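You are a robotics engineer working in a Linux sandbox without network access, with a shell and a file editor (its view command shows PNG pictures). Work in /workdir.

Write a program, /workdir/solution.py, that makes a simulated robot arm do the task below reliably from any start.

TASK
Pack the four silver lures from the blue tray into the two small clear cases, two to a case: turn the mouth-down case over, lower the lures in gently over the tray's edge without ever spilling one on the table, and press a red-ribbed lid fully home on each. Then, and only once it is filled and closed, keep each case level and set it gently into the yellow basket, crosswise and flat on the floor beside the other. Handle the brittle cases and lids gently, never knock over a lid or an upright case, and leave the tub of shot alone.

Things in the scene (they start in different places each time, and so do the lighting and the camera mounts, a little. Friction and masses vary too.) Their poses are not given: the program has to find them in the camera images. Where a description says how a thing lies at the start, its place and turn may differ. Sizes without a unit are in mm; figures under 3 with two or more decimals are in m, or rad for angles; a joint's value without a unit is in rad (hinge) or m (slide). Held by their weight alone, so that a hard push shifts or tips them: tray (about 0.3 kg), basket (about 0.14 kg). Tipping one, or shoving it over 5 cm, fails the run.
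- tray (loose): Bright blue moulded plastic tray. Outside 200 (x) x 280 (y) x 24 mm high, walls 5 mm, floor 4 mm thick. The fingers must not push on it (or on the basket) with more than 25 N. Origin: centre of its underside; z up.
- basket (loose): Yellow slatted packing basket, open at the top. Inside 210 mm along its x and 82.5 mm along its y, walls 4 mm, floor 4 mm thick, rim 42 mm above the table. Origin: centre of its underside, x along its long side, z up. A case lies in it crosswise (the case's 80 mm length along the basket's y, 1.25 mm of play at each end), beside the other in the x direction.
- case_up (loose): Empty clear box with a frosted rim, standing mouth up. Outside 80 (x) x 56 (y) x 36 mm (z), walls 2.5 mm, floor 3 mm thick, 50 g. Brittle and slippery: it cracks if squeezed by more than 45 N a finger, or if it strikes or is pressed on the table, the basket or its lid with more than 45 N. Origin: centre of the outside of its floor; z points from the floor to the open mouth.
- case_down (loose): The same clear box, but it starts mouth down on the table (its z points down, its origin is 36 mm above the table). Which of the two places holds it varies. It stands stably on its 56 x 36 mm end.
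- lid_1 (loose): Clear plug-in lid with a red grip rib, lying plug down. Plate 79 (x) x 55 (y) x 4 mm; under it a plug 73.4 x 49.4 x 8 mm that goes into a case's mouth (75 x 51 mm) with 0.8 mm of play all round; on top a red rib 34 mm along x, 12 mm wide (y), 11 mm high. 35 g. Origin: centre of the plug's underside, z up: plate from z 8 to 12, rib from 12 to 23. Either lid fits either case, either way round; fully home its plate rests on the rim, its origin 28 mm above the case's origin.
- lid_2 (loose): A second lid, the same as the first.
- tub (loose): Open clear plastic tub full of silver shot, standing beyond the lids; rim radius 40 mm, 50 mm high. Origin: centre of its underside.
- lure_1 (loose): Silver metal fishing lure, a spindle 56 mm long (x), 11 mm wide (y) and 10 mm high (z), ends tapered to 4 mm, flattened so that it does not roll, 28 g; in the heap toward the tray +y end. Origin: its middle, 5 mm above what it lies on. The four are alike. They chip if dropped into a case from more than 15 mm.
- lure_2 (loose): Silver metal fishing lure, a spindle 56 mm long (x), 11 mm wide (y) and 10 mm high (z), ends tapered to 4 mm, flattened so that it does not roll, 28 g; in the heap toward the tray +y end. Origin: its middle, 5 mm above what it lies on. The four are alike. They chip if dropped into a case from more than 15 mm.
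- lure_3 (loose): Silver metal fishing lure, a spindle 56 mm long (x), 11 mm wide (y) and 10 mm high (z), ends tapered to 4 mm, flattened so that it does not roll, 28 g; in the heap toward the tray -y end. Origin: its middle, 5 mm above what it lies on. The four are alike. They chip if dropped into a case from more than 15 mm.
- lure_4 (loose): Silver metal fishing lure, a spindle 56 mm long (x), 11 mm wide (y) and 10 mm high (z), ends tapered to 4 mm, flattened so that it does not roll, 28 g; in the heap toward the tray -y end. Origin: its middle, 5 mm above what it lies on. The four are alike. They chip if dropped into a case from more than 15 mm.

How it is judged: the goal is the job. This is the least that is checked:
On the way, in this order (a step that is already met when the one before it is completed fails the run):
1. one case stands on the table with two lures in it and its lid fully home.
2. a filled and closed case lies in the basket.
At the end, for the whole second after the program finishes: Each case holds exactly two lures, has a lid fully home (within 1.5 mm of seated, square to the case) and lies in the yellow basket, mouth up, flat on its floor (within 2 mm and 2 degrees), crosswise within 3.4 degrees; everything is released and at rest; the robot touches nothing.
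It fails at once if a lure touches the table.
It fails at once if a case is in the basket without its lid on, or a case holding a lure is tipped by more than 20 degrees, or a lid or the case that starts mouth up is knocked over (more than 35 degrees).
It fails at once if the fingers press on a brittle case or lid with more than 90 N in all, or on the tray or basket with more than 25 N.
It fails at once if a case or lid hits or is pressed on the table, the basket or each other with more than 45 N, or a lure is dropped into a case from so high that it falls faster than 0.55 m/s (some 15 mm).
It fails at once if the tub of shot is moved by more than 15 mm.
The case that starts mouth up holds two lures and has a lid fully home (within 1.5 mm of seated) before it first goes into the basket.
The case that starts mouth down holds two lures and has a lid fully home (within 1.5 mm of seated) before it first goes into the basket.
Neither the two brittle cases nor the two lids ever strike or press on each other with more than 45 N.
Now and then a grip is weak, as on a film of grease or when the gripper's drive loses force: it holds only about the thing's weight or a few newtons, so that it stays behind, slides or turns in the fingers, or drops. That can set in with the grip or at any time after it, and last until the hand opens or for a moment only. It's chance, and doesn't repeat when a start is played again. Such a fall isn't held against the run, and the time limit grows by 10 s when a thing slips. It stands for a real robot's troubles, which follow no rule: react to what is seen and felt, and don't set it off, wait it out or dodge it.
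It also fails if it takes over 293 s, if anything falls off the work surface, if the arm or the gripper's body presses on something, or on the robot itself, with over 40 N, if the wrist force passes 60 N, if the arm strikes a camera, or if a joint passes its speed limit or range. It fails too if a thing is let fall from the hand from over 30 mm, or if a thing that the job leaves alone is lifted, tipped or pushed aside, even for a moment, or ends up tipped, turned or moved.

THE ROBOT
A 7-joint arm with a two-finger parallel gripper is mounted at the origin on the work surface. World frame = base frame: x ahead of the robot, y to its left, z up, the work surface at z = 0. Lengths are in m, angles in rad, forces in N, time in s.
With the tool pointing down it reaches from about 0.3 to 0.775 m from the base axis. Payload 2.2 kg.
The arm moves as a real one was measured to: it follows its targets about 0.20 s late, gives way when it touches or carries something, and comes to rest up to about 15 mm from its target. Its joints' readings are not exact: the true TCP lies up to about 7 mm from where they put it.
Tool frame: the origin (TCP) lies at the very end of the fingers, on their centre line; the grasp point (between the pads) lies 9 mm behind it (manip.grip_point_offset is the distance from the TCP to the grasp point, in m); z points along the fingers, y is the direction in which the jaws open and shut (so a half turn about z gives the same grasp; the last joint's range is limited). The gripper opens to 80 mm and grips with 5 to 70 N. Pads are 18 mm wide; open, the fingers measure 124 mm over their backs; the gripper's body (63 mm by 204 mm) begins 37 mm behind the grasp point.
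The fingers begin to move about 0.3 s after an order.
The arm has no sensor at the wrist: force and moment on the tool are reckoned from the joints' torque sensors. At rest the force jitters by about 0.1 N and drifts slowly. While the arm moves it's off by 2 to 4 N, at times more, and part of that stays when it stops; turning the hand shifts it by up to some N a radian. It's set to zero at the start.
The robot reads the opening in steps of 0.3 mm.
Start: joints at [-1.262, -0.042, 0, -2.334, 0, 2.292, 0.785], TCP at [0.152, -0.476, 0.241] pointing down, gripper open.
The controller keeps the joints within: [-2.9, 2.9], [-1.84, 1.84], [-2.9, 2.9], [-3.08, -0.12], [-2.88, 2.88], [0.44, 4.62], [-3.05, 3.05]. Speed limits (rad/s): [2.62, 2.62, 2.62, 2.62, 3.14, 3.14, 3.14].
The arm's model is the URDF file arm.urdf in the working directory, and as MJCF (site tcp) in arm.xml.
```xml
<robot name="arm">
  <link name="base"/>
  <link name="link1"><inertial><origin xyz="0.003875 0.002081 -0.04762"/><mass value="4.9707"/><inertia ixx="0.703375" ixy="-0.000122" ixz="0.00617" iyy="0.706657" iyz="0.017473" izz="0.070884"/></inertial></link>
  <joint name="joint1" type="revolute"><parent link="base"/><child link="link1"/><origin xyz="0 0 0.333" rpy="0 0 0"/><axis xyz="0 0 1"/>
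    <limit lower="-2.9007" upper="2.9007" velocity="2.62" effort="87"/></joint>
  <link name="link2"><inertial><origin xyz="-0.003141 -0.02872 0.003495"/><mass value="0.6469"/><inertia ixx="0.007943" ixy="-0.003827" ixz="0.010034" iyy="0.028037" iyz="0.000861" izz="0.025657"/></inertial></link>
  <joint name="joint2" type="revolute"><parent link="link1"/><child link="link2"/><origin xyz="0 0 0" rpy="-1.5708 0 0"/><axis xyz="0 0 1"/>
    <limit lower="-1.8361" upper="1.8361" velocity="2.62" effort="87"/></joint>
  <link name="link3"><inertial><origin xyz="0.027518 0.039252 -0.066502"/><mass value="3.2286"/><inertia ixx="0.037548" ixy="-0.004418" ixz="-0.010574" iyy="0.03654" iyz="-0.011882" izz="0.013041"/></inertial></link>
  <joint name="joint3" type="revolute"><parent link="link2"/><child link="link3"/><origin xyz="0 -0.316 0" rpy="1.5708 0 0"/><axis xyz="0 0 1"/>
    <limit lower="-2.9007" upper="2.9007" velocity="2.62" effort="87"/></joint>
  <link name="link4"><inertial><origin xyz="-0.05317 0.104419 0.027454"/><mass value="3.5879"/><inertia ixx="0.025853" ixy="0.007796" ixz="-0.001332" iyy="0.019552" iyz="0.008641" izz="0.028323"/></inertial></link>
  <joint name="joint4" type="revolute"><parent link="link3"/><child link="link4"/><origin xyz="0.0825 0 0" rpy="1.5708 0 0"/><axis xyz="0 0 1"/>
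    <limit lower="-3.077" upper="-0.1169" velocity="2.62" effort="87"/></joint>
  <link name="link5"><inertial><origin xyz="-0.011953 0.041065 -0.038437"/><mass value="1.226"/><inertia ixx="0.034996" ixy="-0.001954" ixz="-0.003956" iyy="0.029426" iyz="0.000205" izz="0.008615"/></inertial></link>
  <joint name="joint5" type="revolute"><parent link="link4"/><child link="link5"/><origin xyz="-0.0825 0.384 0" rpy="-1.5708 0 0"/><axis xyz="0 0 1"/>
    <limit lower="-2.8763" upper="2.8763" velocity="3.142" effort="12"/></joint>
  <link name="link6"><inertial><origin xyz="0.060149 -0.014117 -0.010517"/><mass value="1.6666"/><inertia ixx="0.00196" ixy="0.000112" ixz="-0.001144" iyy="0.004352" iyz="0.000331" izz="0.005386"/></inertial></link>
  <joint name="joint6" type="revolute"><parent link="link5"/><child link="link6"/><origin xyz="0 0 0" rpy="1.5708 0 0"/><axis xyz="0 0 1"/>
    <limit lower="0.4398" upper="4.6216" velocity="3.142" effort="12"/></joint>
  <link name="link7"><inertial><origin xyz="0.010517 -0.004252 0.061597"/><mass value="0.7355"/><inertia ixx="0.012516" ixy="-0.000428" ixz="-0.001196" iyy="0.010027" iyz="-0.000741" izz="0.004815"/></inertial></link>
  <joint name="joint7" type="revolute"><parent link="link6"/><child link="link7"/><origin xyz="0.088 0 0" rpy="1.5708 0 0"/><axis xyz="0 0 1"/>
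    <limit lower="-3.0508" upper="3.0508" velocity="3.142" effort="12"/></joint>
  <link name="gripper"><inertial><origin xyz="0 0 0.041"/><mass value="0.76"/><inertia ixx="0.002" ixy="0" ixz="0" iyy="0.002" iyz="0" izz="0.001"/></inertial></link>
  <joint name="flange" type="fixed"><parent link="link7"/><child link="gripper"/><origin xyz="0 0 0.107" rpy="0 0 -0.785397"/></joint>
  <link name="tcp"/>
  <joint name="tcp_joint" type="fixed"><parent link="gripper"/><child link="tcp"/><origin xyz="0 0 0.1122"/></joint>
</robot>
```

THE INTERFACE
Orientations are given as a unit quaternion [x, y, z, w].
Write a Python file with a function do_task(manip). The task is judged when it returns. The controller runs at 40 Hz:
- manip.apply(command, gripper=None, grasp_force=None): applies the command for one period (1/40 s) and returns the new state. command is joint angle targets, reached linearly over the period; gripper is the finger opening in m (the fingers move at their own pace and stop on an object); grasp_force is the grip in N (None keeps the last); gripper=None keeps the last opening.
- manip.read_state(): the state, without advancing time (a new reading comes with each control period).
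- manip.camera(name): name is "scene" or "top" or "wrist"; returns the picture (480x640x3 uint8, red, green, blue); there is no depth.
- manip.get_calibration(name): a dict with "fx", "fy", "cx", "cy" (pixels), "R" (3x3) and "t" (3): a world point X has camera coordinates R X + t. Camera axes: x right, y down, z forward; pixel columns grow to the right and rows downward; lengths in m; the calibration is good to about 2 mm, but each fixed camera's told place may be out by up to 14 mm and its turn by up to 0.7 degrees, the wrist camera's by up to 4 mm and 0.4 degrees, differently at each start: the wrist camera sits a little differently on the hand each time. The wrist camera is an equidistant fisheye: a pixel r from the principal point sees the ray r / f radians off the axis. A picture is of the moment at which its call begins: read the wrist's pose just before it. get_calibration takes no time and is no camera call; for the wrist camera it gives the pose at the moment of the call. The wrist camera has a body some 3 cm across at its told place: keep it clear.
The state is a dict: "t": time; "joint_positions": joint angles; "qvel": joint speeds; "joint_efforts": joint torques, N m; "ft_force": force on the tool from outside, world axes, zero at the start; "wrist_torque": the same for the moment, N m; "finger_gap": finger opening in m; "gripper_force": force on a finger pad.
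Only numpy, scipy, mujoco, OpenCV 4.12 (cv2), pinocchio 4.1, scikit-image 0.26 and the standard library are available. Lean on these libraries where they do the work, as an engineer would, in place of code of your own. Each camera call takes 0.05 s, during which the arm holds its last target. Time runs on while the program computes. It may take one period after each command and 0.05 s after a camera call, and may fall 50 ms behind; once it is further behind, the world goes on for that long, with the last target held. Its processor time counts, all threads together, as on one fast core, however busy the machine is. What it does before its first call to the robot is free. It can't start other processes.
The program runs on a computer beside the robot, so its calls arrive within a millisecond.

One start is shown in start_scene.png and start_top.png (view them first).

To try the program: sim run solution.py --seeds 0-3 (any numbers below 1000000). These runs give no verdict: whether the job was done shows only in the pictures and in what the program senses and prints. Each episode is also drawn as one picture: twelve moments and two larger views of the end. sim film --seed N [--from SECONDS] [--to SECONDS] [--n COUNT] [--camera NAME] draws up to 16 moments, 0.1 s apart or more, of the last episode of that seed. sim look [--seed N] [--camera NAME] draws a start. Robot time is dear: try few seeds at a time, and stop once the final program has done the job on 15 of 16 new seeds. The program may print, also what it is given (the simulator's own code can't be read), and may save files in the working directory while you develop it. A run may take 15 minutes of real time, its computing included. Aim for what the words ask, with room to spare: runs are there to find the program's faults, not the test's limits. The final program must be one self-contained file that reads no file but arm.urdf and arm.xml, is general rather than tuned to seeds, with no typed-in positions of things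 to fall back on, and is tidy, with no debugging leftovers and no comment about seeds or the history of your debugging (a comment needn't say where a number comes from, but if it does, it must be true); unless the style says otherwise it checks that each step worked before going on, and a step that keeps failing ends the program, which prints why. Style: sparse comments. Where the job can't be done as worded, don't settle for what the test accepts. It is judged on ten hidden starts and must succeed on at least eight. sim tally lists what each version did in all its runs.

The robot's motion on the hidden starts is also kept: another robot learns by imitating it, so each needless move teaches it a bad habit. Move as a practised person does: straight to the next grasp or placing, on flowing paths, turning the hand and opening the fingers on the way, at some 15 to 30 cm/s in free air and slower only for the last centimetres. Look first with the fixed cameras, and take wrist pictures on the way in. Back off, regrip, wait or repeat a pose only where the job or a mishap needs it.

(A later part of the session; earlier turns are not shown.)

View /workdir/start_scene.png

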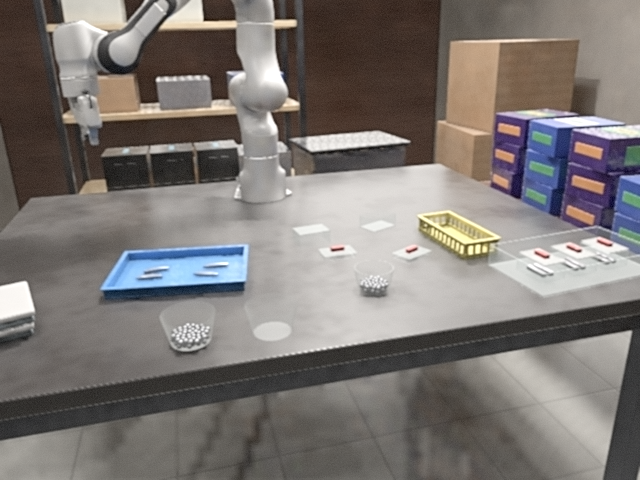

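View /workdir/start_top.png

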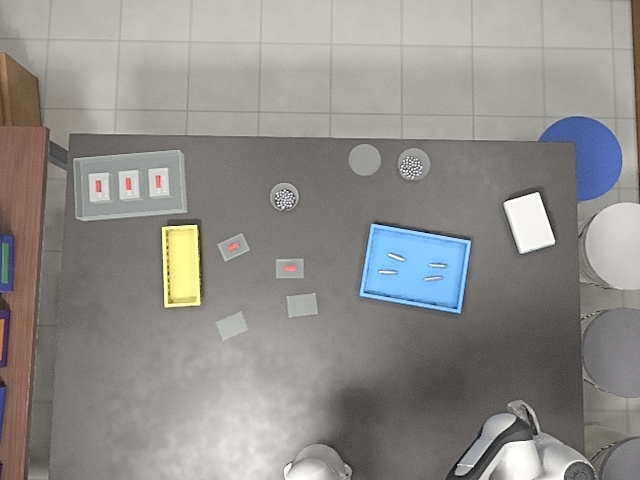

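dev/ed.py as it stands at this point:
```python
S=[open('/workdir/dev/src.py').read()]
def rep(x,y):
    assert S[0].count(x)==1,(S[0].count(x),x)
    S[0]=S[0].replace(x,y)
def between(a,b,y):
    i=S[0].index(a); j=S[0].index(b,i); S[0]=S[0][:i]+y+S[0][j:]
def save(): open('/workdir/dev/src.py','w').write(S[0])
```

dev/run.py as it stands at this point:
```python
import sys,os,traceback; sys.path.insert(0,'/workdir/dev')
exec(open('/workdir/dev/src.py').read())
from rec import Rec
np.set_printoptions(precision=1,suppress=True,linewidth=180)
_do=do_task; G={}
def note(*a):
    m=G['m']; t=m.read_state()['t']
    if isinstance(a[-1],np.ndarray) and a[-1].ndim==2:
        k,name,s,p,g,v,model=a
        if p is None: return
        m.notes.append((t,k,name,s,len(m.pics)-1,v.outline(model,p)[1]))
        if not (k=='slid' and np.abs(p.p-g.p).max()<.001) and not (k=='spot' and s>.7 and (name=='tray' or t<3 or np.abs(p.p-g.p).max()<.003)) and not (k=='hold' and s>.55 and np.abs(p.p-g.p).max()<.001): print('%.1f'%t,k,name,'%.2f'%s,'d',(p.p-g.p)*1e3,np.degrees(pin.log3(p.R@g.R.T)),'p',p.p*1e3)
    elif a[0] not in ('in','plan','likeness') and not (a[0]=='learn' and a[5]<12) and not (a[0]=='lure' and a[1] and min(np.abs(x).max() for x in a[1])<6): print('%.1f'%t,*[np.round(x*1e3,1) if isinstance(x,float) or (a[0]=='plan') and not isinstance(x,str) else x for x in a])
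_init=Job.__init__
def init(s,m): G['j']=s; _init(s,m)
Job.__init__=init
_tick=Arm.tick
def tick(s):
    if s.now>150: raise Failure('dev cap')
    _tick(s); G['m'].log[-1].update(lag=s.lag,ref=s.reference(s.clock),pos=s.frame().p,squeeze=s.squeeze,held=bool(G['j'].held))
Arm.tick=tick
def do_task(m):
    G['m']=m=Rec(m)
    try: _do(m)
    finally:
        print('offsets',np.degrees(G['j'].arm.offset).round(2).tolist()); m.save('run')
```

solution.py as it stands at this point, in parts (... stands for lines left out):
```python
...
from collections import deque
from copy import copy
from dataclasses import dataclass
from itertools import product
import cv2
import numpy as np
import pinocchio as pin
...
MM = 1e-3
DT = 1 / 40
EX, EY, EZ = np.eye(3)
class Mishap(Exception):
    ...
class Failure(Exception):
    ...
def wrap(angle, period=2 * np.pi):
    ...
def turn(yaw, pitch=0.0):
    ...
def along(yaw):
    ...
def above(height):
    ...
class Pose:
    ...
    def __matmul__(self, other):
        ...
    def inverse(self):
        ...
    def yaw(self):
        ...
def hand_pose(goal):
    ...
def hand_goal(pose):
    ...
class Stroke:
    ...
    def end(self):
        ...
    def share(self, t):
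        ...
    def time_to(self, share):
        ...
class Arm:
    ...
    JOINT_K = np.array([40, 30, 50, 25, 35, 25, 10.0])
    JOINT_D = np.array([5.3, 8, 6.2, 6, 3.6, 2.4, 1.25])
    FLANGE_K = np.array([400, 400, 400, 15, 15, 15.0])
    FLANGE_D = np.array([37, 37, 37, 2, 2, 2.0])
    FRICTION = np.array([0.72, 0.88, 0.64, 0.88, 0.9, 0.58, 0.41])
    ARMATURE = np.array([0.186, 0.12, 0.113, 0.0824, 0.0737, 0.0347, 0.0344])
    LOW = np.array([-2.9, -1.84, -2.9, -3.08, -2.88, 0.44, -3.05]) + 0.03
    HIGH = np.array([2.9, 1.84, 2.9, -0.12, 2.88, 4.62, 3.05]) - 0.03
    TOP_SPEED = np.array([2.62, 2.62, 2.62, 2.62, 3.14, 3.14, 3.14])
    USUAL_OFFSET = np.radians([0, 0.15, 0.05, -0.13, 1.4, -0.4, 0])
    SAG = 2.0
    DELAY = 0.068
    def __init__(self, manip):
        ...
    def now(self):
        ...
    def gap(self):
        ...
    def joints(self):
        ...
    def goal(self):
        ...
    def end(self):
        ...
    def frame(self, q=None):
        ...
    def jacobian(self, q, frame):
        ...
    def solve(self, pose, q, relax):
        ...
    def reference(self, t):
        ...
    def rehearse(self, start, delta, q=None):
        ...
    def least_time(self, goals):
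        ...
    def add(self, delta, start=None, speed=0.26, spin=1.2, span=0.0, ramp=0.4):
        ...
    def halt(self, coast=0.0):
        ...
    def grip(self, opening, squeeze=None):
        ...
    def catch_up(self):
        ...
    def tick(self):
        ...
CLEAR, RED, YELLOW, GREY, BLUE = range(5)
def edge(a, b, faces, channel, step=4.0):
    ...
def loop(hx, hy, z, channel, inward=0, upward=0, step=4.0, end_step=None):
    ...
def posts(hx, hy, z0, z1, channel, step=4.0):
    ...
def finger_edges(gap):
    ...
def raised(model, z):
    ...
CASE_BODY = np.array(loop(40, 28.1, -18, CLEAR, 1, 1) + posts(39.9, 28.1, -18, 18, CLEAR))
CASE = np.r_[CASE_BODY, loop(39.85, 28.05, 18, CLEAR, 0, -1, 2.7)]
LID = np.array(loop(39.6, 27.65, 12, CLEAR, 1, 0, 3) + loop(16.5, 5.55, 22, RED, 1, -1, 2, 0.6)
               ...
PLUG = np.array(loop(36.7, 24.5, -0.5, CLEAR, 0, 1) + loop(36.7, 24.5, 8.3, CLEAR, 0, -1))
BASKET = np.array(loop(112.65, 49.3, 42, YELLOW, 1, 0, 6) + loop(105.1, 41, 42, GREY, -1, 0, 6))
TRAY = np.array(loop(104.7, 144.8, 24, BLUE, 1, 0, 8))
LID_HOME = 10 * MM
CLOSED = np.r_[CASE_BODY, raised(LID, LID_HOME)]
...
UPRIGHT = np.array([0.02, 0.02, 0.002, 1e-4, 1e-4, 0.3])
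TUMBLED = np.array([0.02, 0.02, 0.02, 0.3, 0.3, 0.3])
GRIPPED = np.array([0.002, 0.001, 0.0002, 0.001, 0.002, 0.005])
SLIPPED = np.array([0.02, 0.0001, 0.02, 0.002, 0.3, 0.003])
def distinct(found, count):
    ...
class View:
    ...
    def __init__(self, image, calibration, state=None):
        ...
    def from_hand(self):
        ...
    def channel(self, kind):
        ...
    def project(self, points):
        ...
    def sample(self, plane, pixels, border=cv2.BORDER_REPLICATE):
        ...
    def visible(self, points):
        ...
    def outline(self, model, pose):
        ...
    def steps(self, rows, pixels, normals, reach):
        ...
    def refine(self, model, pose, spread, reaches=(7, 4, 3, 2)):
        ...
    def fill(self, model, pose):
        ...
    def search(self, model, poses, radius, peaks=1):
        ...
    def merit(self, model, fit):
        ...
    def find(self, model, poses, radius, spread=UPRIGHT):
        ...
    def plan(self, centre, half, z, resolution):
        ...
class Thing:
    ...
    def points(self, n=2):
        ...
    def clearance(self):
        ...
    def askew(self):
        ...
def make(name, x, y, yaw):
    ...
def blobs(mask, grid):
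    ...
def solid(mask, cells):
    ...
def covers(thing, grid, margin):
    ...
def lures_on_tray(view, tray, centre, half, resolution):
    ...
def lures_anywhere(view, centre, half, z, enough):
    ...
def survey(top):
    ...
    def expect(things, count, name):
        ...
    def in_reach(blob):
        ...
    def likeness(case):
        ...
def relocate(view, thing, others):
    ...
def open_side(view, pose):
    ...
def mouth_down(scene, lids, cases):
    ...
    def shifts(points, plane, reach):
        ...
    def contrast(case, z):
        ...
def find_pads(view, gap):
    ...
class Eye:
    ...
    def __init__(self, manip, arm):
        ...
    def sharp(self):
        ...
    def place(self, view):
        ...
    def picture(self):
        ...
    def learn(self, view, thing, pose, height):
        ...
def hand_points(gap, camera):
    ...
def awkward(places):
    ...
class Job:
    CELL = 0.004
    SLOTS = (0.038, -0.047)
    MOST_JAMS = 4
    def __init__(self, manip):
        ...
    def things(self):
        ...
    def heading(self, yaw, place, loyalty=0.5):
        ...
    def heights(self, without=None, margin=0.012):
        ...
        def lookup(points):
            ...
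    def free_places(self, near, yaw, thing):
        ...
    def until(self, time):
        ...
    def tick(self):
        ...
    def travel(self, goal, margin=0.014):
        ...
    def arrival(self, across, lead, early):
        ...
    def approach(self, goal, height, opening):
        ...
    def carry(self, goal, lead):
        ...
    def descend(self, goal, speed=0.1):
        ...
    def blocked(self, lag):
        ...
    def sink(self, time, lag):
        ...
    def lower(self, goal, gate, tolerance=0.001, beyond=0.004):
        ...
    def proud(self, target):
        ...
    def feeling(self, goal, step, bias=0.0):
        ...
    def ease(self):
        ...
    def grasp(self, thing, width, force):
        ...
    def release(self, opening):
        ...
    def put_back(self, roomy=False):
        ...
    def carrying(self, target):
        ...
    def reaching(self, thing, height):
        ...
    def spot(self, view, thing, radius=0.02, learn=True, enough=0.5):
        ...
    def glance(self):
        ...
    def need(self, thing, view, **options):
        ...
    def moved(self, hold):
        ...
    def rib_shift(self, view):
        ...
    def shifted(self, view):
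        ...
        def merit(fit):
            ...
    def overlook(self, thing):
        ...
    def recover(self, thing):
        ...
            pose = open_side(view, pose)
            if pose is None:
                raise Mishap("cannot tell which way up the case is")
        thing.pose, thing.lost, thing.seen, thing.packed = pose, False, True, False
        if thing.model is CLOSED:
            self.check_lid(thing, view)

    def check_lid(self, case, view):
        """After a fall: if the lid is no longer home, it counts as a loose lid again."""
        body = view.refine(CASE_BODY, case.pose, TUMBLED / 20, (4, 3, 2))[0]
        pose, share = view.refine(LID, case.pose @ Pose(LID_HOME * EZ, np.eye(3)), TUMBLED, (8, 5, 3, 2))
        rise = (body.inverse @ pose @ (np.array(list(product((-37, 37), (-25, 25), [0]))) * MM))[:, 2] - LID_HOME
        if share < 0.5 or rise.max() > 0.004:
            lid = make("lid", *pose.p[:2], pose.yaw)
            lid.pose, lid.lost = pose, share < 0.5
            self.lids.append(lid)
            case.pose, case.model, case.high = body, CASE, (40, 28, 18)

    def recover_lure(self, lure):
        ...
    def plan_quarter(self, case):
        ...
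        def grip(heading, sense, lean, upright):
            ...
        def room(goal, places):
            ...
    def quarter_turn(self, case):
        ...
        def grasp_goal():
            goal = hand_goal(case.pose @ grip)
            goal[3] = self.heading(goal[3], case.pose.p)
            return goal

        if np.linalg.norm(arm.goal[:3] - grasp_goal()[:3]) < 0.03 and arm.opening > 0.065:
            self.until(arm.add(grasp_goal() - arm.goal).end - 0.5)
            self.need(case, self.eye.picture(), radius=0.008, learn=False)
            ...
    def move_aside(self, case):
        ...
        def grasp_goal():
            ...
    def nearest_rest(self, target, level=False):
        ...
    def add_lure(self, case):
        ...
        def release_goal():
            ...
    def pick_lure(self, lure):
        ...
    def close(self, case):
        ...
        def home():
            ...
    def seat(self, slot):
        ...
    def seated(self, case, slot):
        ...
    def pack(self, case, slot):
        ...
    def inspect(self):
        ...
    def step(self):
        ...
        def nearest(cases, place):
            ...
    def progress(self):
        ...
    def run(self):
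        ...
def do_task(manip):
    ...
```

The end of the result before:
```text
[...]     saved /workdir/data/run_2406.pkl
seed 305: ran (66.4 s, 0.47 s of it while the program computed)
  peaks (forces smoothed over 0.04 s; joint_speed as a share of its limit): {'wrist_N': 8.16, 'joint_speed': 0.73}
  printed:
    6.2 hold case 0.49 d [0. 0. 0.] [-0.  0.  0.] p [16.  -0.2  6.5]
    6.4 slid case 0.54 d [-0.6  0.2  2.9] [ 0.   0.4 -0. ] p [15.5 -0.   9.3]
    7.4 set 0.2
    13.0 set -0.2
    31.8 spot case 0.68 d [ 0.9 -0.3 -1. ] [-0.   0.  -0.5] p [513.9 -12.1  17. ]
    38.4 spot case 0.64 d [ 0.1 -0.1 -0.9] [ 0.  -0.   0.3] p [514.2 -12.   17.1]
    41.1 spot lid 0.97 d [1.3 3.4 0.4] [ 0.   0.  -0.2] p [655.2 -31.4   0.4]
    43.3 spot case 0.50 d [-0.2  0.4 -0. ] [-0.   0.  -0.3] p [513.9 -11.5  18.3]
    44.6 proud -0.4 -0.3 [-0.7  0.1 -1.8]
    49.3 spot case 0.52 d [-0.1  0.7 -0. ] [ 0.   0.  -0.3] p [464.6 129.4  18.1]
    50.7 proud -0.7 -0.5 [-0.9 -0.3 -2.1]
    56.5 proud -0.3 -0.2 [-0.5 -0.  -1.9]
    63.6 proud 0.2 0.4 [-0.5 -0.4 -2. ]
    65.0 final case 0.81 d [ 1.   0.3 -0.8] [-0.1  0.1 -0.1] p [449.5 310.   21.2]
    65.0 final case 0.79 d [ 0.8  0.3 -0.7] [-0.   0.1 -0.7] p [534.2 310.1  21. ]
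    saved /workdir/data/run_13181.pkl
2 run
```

```bash
cd /workdir/dev; python3 - <<'E'
from ed import *
between("    def find_mouth(self, case, view, before):","    def check_lid(",'''    def find_mouth(self, case, view, before):
        """A case that has tumbled flat is looked at, from both ends if glare hides which way up it is.
        Any other is taken to have turned the least."""
        agreement, evidence = case.pose.R[:, 2] @ before.R[:, 2], 0.0
        if abs(agreement) < 0.9 and abs(case.pose.R[2, 2]) > 0.5:
            evidence = mouth_evidence(view, case.pose)
            if abs(evidence) < 2:
                view = self.overlook(case, back=0.18)
                evidence += mouth_evidence(view, view.find(CASE, [case.pose], 0.006)[0])
        if evidence + 0.7 * agreement < 0:
            case.invert()
        case.guessed = True

''')
rep("excess > 0.018:","excess > 0.021:")
rep("self.need(case, self.eye.picture(), radius=0.008, learn=False)","self.need(case, self.eye.picture(), radius=0.008, learn=False, enough=0.3)")
save()
E
cd ..; sim run dev/run.py --seeds 301,306,307,308,309 | cut -c1-150 | grep -v "drawn\|offsets\|saved" | head -130
```

```text
seed 301: ran (66.28 s, 0.36 s of it while the program computed)
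  peaks (forces smoothed over 0.04 s; joint_speed as a share of its limit): {'wrist_N': 8.93, 'joint_speed': 0.47}
  printed:
    3.5 spot case 0.62 d [-0.   0.7  0.3] [0.  0.  0.1] p [566.4 140.6  18.3]
    5.0 hold case 0.38 d [-0.2 -0.2 -0. ] [-0.  0. -0.] p [-18.7  -0.2   4.1]
    5.2 slid case 0.40 d [-0.6 -0.  -1.6] [-0.  -2.1 -0. ] p [-19.   -0.    2.5]
    6.2 hold case 0.43 d [2.3 0.  0. ] [-0.  0. -0.] p [-16.1   0.    4.2]
    6.4 slid case 0.86 d [-3.2 -0.   3.3] [ 0.   3.2 -0. ] p [-21.6  -0.    7.4]
    7.9 set 0.4
    9.7 spot case 0.45 d [ 0.7 -1.7  0. ] [0.  0.  2.5] p [587.8 138.5  40. ]
    10.9 hold case 0.46 d [0.7 0.5 0. ] [0. 0. 0.] p [15.4  0.5  9.1]
    11.1 slid case 0.53 d [0.7 0.  2.7] [-0.  -2.6  0. ] p [15.3  0.  11.8]
    13.4 set -0.8
    31.4 spot case 0.69 d [ 0.4 -0.6 -0.4] [-0.   0.  -0.1] p [589.2  98.   17.6]
    43.0 spot case 0.67 d [ 0.   1.1 -0. ] [ 0.   0.  -0.3] p [589.5  99.   18.9]
    44.4 proud -1.3 -1.2 [-0.3 -0.1 -1.8]
    48.7 spot case 0.49 d [ 0.1  0.4 -0. ] [ 0.   0.  -0.4] p [436.6 107.1  18.1]
    50.1 proud -0.3 -0.1 [-0.9 -0.2 -2. ]
    56.4 proud 0.1 0.2 [-0.3 -0.3 -1.9]
    58.6 spot case 0.90 d [-3.4 -0.3  0. ] [ 0.  -0.  -0.2] p [587.3  98.6  17.6]
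    63.5 proud -0.0 0.1 [-0.4 -0.3 -1.8]
    64.9 final case 0.80 d [ 1.4 -0.3 -1.1] [-0.   0.1 -0.9] p [594.8 397.   21.2]
    64.9 final case 0.74 d [0.1 1.  0.3] [-0.   0.1 -0. ] p [509.4 407.3  22.2]
seed 306: ran (95.97 s, 5.47 s of it while the program computed)
  peaks (forces smoothed over 0.04 s; joint_speed as a share of its limit): {'wrist_N': 7.81, 'joint_speed': 0.56}
  printed:
    5.4 hold case 0.35 d [-0.4  0.5 -0. ] [-0.  0.  0.] p [-18.6   0.5   4.1]
    5.6 slid case 0.57 d [ 3.2  0.  -5.6] [ 0.   1.5 -0. ] p [-15.    0.   -1.5]
    6.8 hold case 0.38 d [-0.3 -0.1  0. ] [-0. -0. -0.] p [-15.3  -0.1  -1.5]
    7.0 slid case 0.45 d [ 9.1 -0.  21.9] [-0.  32.2  0. ] p [-5.9  0.  20.3]
    8.0 set 0.4
    10.1 spot case 0.66 d [ 2.6 -2.1 -0. ] [-0.   0.   0.8] p [519.3 221.7  40. ]
    11.2 hold case 0.33 d [-1.3 -0.2  0. ] [-0. -0. -0.] p [16.2 -0.2  6.2]
    11.4 slid case 0.44 d [-50.3  -0.    2.6] [ -0.  -89.2  -0. ] p [-32.8  -0.    8.8]
    11.4 s: cannot tell how the case sits in the fingers
    17.3 recover case 0.63 d [ 4.3  3.5 -0.1] [ 0.   0.1 -0.2] p [512.9 229.1  39.8]
    18.2 spot case 0.58 d [-1.  -2.7  1.9] [ 0.  -0.   0.7] p [511.9 226.5  41.9]
    19.8 hold case 0.04 d [-0.1  0.2  0. ] [ 0.  0. -0.] p [16.4  0.2  6.6]
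    19.9 slid case 0.46 d [-3.5  0.  15.2] [ 0.  13.5 -0. ] p [13.   0.  21.7]
    19.9 s: cannot tell how the case sits in the fingers
    25.7 recover case 0.61 d [ 4.3  2.3 -0.2] [ 0.   0.1 -0.8] p [510.8 247.   39.9]
    26.7 spot case 0.61 d [-1.1 -2.9  1.9] [0.  0.  1.1] p [509.7 244.1  41.9]
    28.2 hold case 0.01 d [ 0. -0. -0.] [ 0.  0. -0.] p [16.5 -0.   6.6]
    28.4 slid case 0.59 d [-7.   0.  26.8] [0.  2.3 0. ] p [ 9.5  0.  33.4]
    31.5 set -14.9
    31.8 s: the case did not come down flat
    34.5 recover case 0.88 d [  4.1 -13.7  -0.3] [ 0.   0.  -3.8] p [453.2 231.   17.7]
    39.0 learn case [ 0.   0.   2.9 -3.7  6.9] 0.0 2.0 15 943.5
    45.6 spot case 0.92 d [ 3.8 -0.2 -2.2] [ 0.  -0.  -0.1] p [460.  230.6  15.8]
    52.7 spot case 0.87 d [ 9.2  6.6 -1.9] [-0.  0. -0.] p [451.9 122.6  16.1]
    52.7 learn case [ 0.   0.   2.  13.2 -7.5] 0.0 2.0 12 864.1
    58.1 s: the fingers missed the lure
    59.5 streaks [(0.65, array([ 669., -229.,    7.]))]
    61.1 s: the fingers missed the lure
    62.4 streaks [(0.65, array([ 674., -228.,    7.]))]
    69.8 hold lid 0.36 d [-0.5  0.   0. ] [ 0.  0. -0.] p [-0.7  0.  15.7]
    70.0 slid lid 0.58 d [ 3.2  0.  -5.4] [ 0.   0.4 -0. ] p [ 3.1  0.  10.3]
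    70.5 spot case 0.90 d [ 3.1  2.4 -0. ] [-0.  -0.   0.2] p [457.4 125.6  18.2]
    71.3 proud 12.6 13.1 [-1.4 -0.2 -3.1]
    71.3 s: the lid did not go home
    72.5 proud 13.0 13.1 [-1.   0.1 -1.6]
    72.5 s: the lid did not go home
    73.8 proud 12.6 13.2 [-1.3 -0.1 -2.9]
    73.8 s: the lid did not go home
    75.2 proud 12.7 13.2 [-1.2 -0.4 -2.9]
    75.2 s: the lid did not go home
    79.5 recover lid 1.00 d [ 9.3  1.8 -6. ] [-0.   0.1  0.1] p [571.9 145.6   0. ]
    81.2 hold lid 0.18 d [0.6 0.  0. ] [ 0. -0. -0.] p [ 1.  0. 16.]
    81.4 slid lid 0.58 d [ 3.1  0.  -5.7] [ 0.   0.7 -0. ] p [ 3.5  0.  10.3]
    82.6 proud 12.9 13.3 [-1.4 -0.2 -2. ]
    82.6 s: the lid did not go home
    83.7 proud 13.0 13.2 [-1.1 -0.  -2. ]
    83.7 s: the lid did not go home
    84.9 proud 13.0 13.2 [-0.9  0.1 -1.7]
    84.9 s: the lid did not go home
    86.0 proud 13.3 13.4 [-0.8 -0.1 -1.7]
    86.0 s: the lid did not go home
    90.3 recover lid 1.00 d [ 8.6  1.5 -5.9] [-0.   0.2  0.1] p [574.2 146.3   0. ]
    92.0 hold lid 0.18 d [ 0.6 -0.   0. ] [ 0. -0. -0.] p [ 1. -0. 16.]
    92.2 slid lid 0.58 d [ 3.1  0.  -5.7] [ 0.   0.7 -0. ] p [ 3.5  0.  10.3]
    93.4 proud 13.0 13.3 [-1.3 -0.2 -2.1]
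    93.4 s: the lid did not go home
    94.5 proud 13.0 13.2 [-1.1 -0.1 -2. ]
    94.5 s: the lid did not go home
    Stopped: the same step keeps failing: the lid did not go home
seed 307: ran (76.04 s, 5.17 s of it while the program computed)
  peaks (forces smoothed over 0.04 s; joint_speed as a share of its limit): {'wrist_N': 8.39, 'joint_speed': 0.64}
  printed:
    2.6 spot case 0.69 d [ -5.2 -19.2  -0.3] [ 0.  -0.  -0.4] p [477.4 -82.7  17.7]
    3.1 spot case 0.73 d [ -6.6 -20.4   0.1] [-0.  -0.   0.1] p [509.6  73.4  18.1]
    3.4 spot case 0.56 d [ 0.1 -0.1 -0.7] [ 0.  -0.   0.1] p [509.1  73.1  17.3]
    4.9 hold case 0.12 d [-0.4 -0.2 -0. ] [-0.  0. -0.] p [-16.7  -0.2   6.5]
    5.1 slid case 0.18 d [24.2 -0.  -1.2] [ 0.  82.9 -0. ] p [ 7.8 -0.   5.3]
    5.1 s: cannot tell how the case sits in the fingers
    10.6 recover case 0.83 d [0.5 0.6 0.6] [178.7 -21.6   0.2] p [512.1  87.8  18.3]
    11.5 spot case 0.59 d [-0.4 -0.8 -0.3] [ 0. -0.  0.] p [511.8  87.   17.7]
    13.0 hold case 0.12 d [ 0.1 -0.2 -0. ] [-0.  0. -0.] p [-16.3  -0.2   6.2]
    13.1 slid case 0.23 d [25.7  0.   1.3] [ 0.  66.4  0. ] p [9.2 0.  7.5]
    13.1 s: cannot tell how the case sits in the fingers
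    18.6 recover case 0.83 d [0.5 0.5 0.4] [-178.8   20.7   -0.2] p [514.7 101.   18.3]
    22.9 hold case 0.38 d [0.1 0.  0. ] [-0.  0.  0.] p [12.9 -0.3  8.7]
    23.0 slid case 0.82 d [-31.2   0.3   2. ] [ -0.  -79.8  -0. ] p [-18.4  -0.   10.6]
    24.6 hold case 0.18 d [ 0.2 -0.4 -0. ] [-0.  0. -0.] p [-18.2  -0.4  10.6]
    24.8 slid case 0.90 d [30.9 -0.1 -1.4] [ 0.  80.4  0. ] p [12.5 -0.1  9.3]
    26.5 hold case 0.47 d [ 0.1 -0.   0. ] [0. 0. 0.] p [12.6 -0.1  9.3]
    26.7 slid case 0.90 d [-32.3   0.1   4.5] [ -0.  -80.1  -0.1] p [-19.8   0.   13.8]
    28.3 hold case 0.06 d [-0.  -0.6  0. ] [-0.  0. -0.] p [-19.8  -0.6  13.8]
    28.4 slid case 0.90 d [32.3 -0.1 -4.5] [ 0.  80.1  0. ] p [12.5 -0.1  9.3]
    30.1 hold case 0.49 d [0.1 0.  0. ] [0. 0. 0.] p [12.6 -0.1  9.3]
    30.3 slid case 0.91 d [-32.1   0.1   4.6] [ -0. -80.  -0.] p [-19.6   0.   13.9]
    31.9 hold case 0.05 d [-0.  -0.6  0. ] [-0. -0. -0.] p [-19.7  -0.6  13.9]
    32.1 slid case 0.92 d [32.2 -0.1 -4.6] [ 0.  79.9  0. ] p [12.5 -0.1  9.3]
    32.4 s: the case keeps shifting in the fingers
    38.1 recover case 0.88 d [0.3 0.3 1. ] [178.7 -20.5   0.3] p [516.3 106.   18.3]
    42.4 hold case 0.40 d [0.2 0.2 0. ] [-0.  0.  0.] p [13.2 -0.2  8.9]
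    42.5 slid case 0.88 d [-31.4   0.4   1.5] [ -0.  -79.8  -0. ] p [-18.4  -0.   10.4]
    44.0 hold case 0.05 d [ 0.  -0.1 -0. ] [-0.  0. -0.] p [-18.4  -0.1  10.4]
    44.2 slid case 0.86 d [26.1 -0.   4.3] [ 0.1 71.1 -0. ] p [ 7.7 -0.  14.6]
    45.7 hold case 0.49 d [-0.  -0.2  0. ] [-0.  0. -0.] p [ 7.7 -0.2 14.6]
    45.9 slid case 0.93 d [-42.7   0.   -8.4] [ -0.  -77.4  -0. ] p [-34.9  -0.    6.2]
    47.5 hold case 0.00 d [0. 0. 0.] [ 0.  0. -0.] p [-34.9  -0.    6.2]
    47.6 slid case 0.85 d [42.6 -0.   8.4] [ 0.  77.4 -0. ] p [ 7.7 -0.  14.6]
    49.2 hold case 0.49 d [-0.  -0.2  0. ] [ 0.  0. -0.] p [ 7.7 -0.2 14.6]
    49.4 slid case 0.96 d [-42.2   0.   -8.9] [ -0.  -77.4  -0. ] p [-34.5  -0.    5.7]
    51.0 hold case 0.00 d [0. 0. 0.] [ 0. -0. -0.] p [-34.5  -0.    5.7]
    51.1 slid case 0.84 d [42.2 -0.   8.8] [ 0.1 77.4 -0. ] p [ 7.7 -0.  14.6]
    51.5 s: the case keeps shifting in the fingers
    57.4 recover case 0.90 d [0.7 0.5 1.4] [178.7 -20.9   0.4] p [519.8 125.1  18.3]
    61.6 hold case 0.39 d [0.1 0.  0. ] [0. 0. 0.] p [13.1 -0.4  9. ]
    61.8 slid case 0.95 d [-32.7   0.4   1.1] [ -0.  -80.3  -0. ] p [-19.7  -0.   10.1]
```

```bash
cd /workdir; ls -t data/run_* | head -5; sim tally | tail -2; ls -t pics | head -6; python3 - <<'E'
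import pickle,glob,os
for f in sorted(glob.glob('data/run_*'),key=os.path.getmtime)[-5:]:
    d=pickle.load(open(f,'rb')); print(f,round(d['log'][-1]['t'],1),[(round(n[0],1),n[1],n[2],round(n[3],2)) for n in d['notes'] if n[1] in('final','recover','slid')][:9])
E
```

```text
data/run_4086.pkl
data/run_44579.pkl
data/run_25923.pkl
data/run_72537.pkl
data/run_2406.pkl
version 21, solution.py as it stands: 6 runs, on seeds 300-305; peak wrist force 15 N, highest fall 8 mm, largest shift of a thing to be left alone 0 mm
version 22, dev/run5.py: 1 runs, on seeds 301; peak wrist force 4 N, highest fall 0 mm, largest shift of a thing to be left alone 0 mm
film_109_309.png
film_109_308.png
film_109_307.png
film_109_306.png
film_109_301.png
film_104_305.png
data/run_2406.pkl 64.8 [(5.2, 'slid', 'case', np.float64(0.4)), (6.4, 'slid', 'case', np.float64(0.86)), (11.1, 'slid', 'case', np.float64(0.53)), (64.9, 'final', 'case', np.float64(0.8)), (64.9, 'final', 'case', np.float64(0.74))]
data/run_72537.pkl 74.4 [(5.1, 'slid', 'case', np.float64(0.18)), (10.6, 'recover', 'case', np.float64(0.83)), (13.1, 'slid', 'case', np.float64(0.23)), (18.6, 'recover', 'case', np.float64(0.83)), (23.0, 'slid', 'case', np.float64(0.82)), (24.8, 'slid', 'case', np.float64(0.9)), (26.7, 'slid', 'case', np.float64(0.9)), (28.4, 'slid', 'case', np.float64(0.9)), (30.3, 'slid', 'case', np.float64(0.91))]
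data/run_25923.pkl 73.6 [(6.5, 'slid', 'case', np.float64(0.63)), (12.0, 'slid', 'case', np.float64(0.89)), (17.4, 'recover', 'case', np.float64(0.93)), (66.6, 'recover', 'case', np.float64(1.0)), (70.3, 'slid', 'case', np.float64(0.84)), (73.7, 'final', 'case', np.float64(0.74)), (73.7, 'final', 'case', np.float64(0.79))]
data/run_44579.pkl 94.5 [(5.6, 'slid', 'case', np.float64(0.57)), (7.0, 'slid', 'case', np.float64(0.45)), (11.4, 'slid', 'case', np.float64(0.44)), (17.3, 'recover', 'case', np.float64(0.63)), (19.9, 'slid', 'case', np.float64(0.46)), (25.7, 'recover', 'case', np.float64(0.61)), (28.4, 'slid', 'case', np.float64(0.59)), (34.5, 'recover', 'case', np.float64(0.88)), (70.0, 'slid', 'lid', np.float64(0.58))]
data/run_4086.pkl 64.6 [(64.6, 'final', 'case', np.float64(0.64)), (64.6, 'final', 'case', np.float64(0.72))]
```

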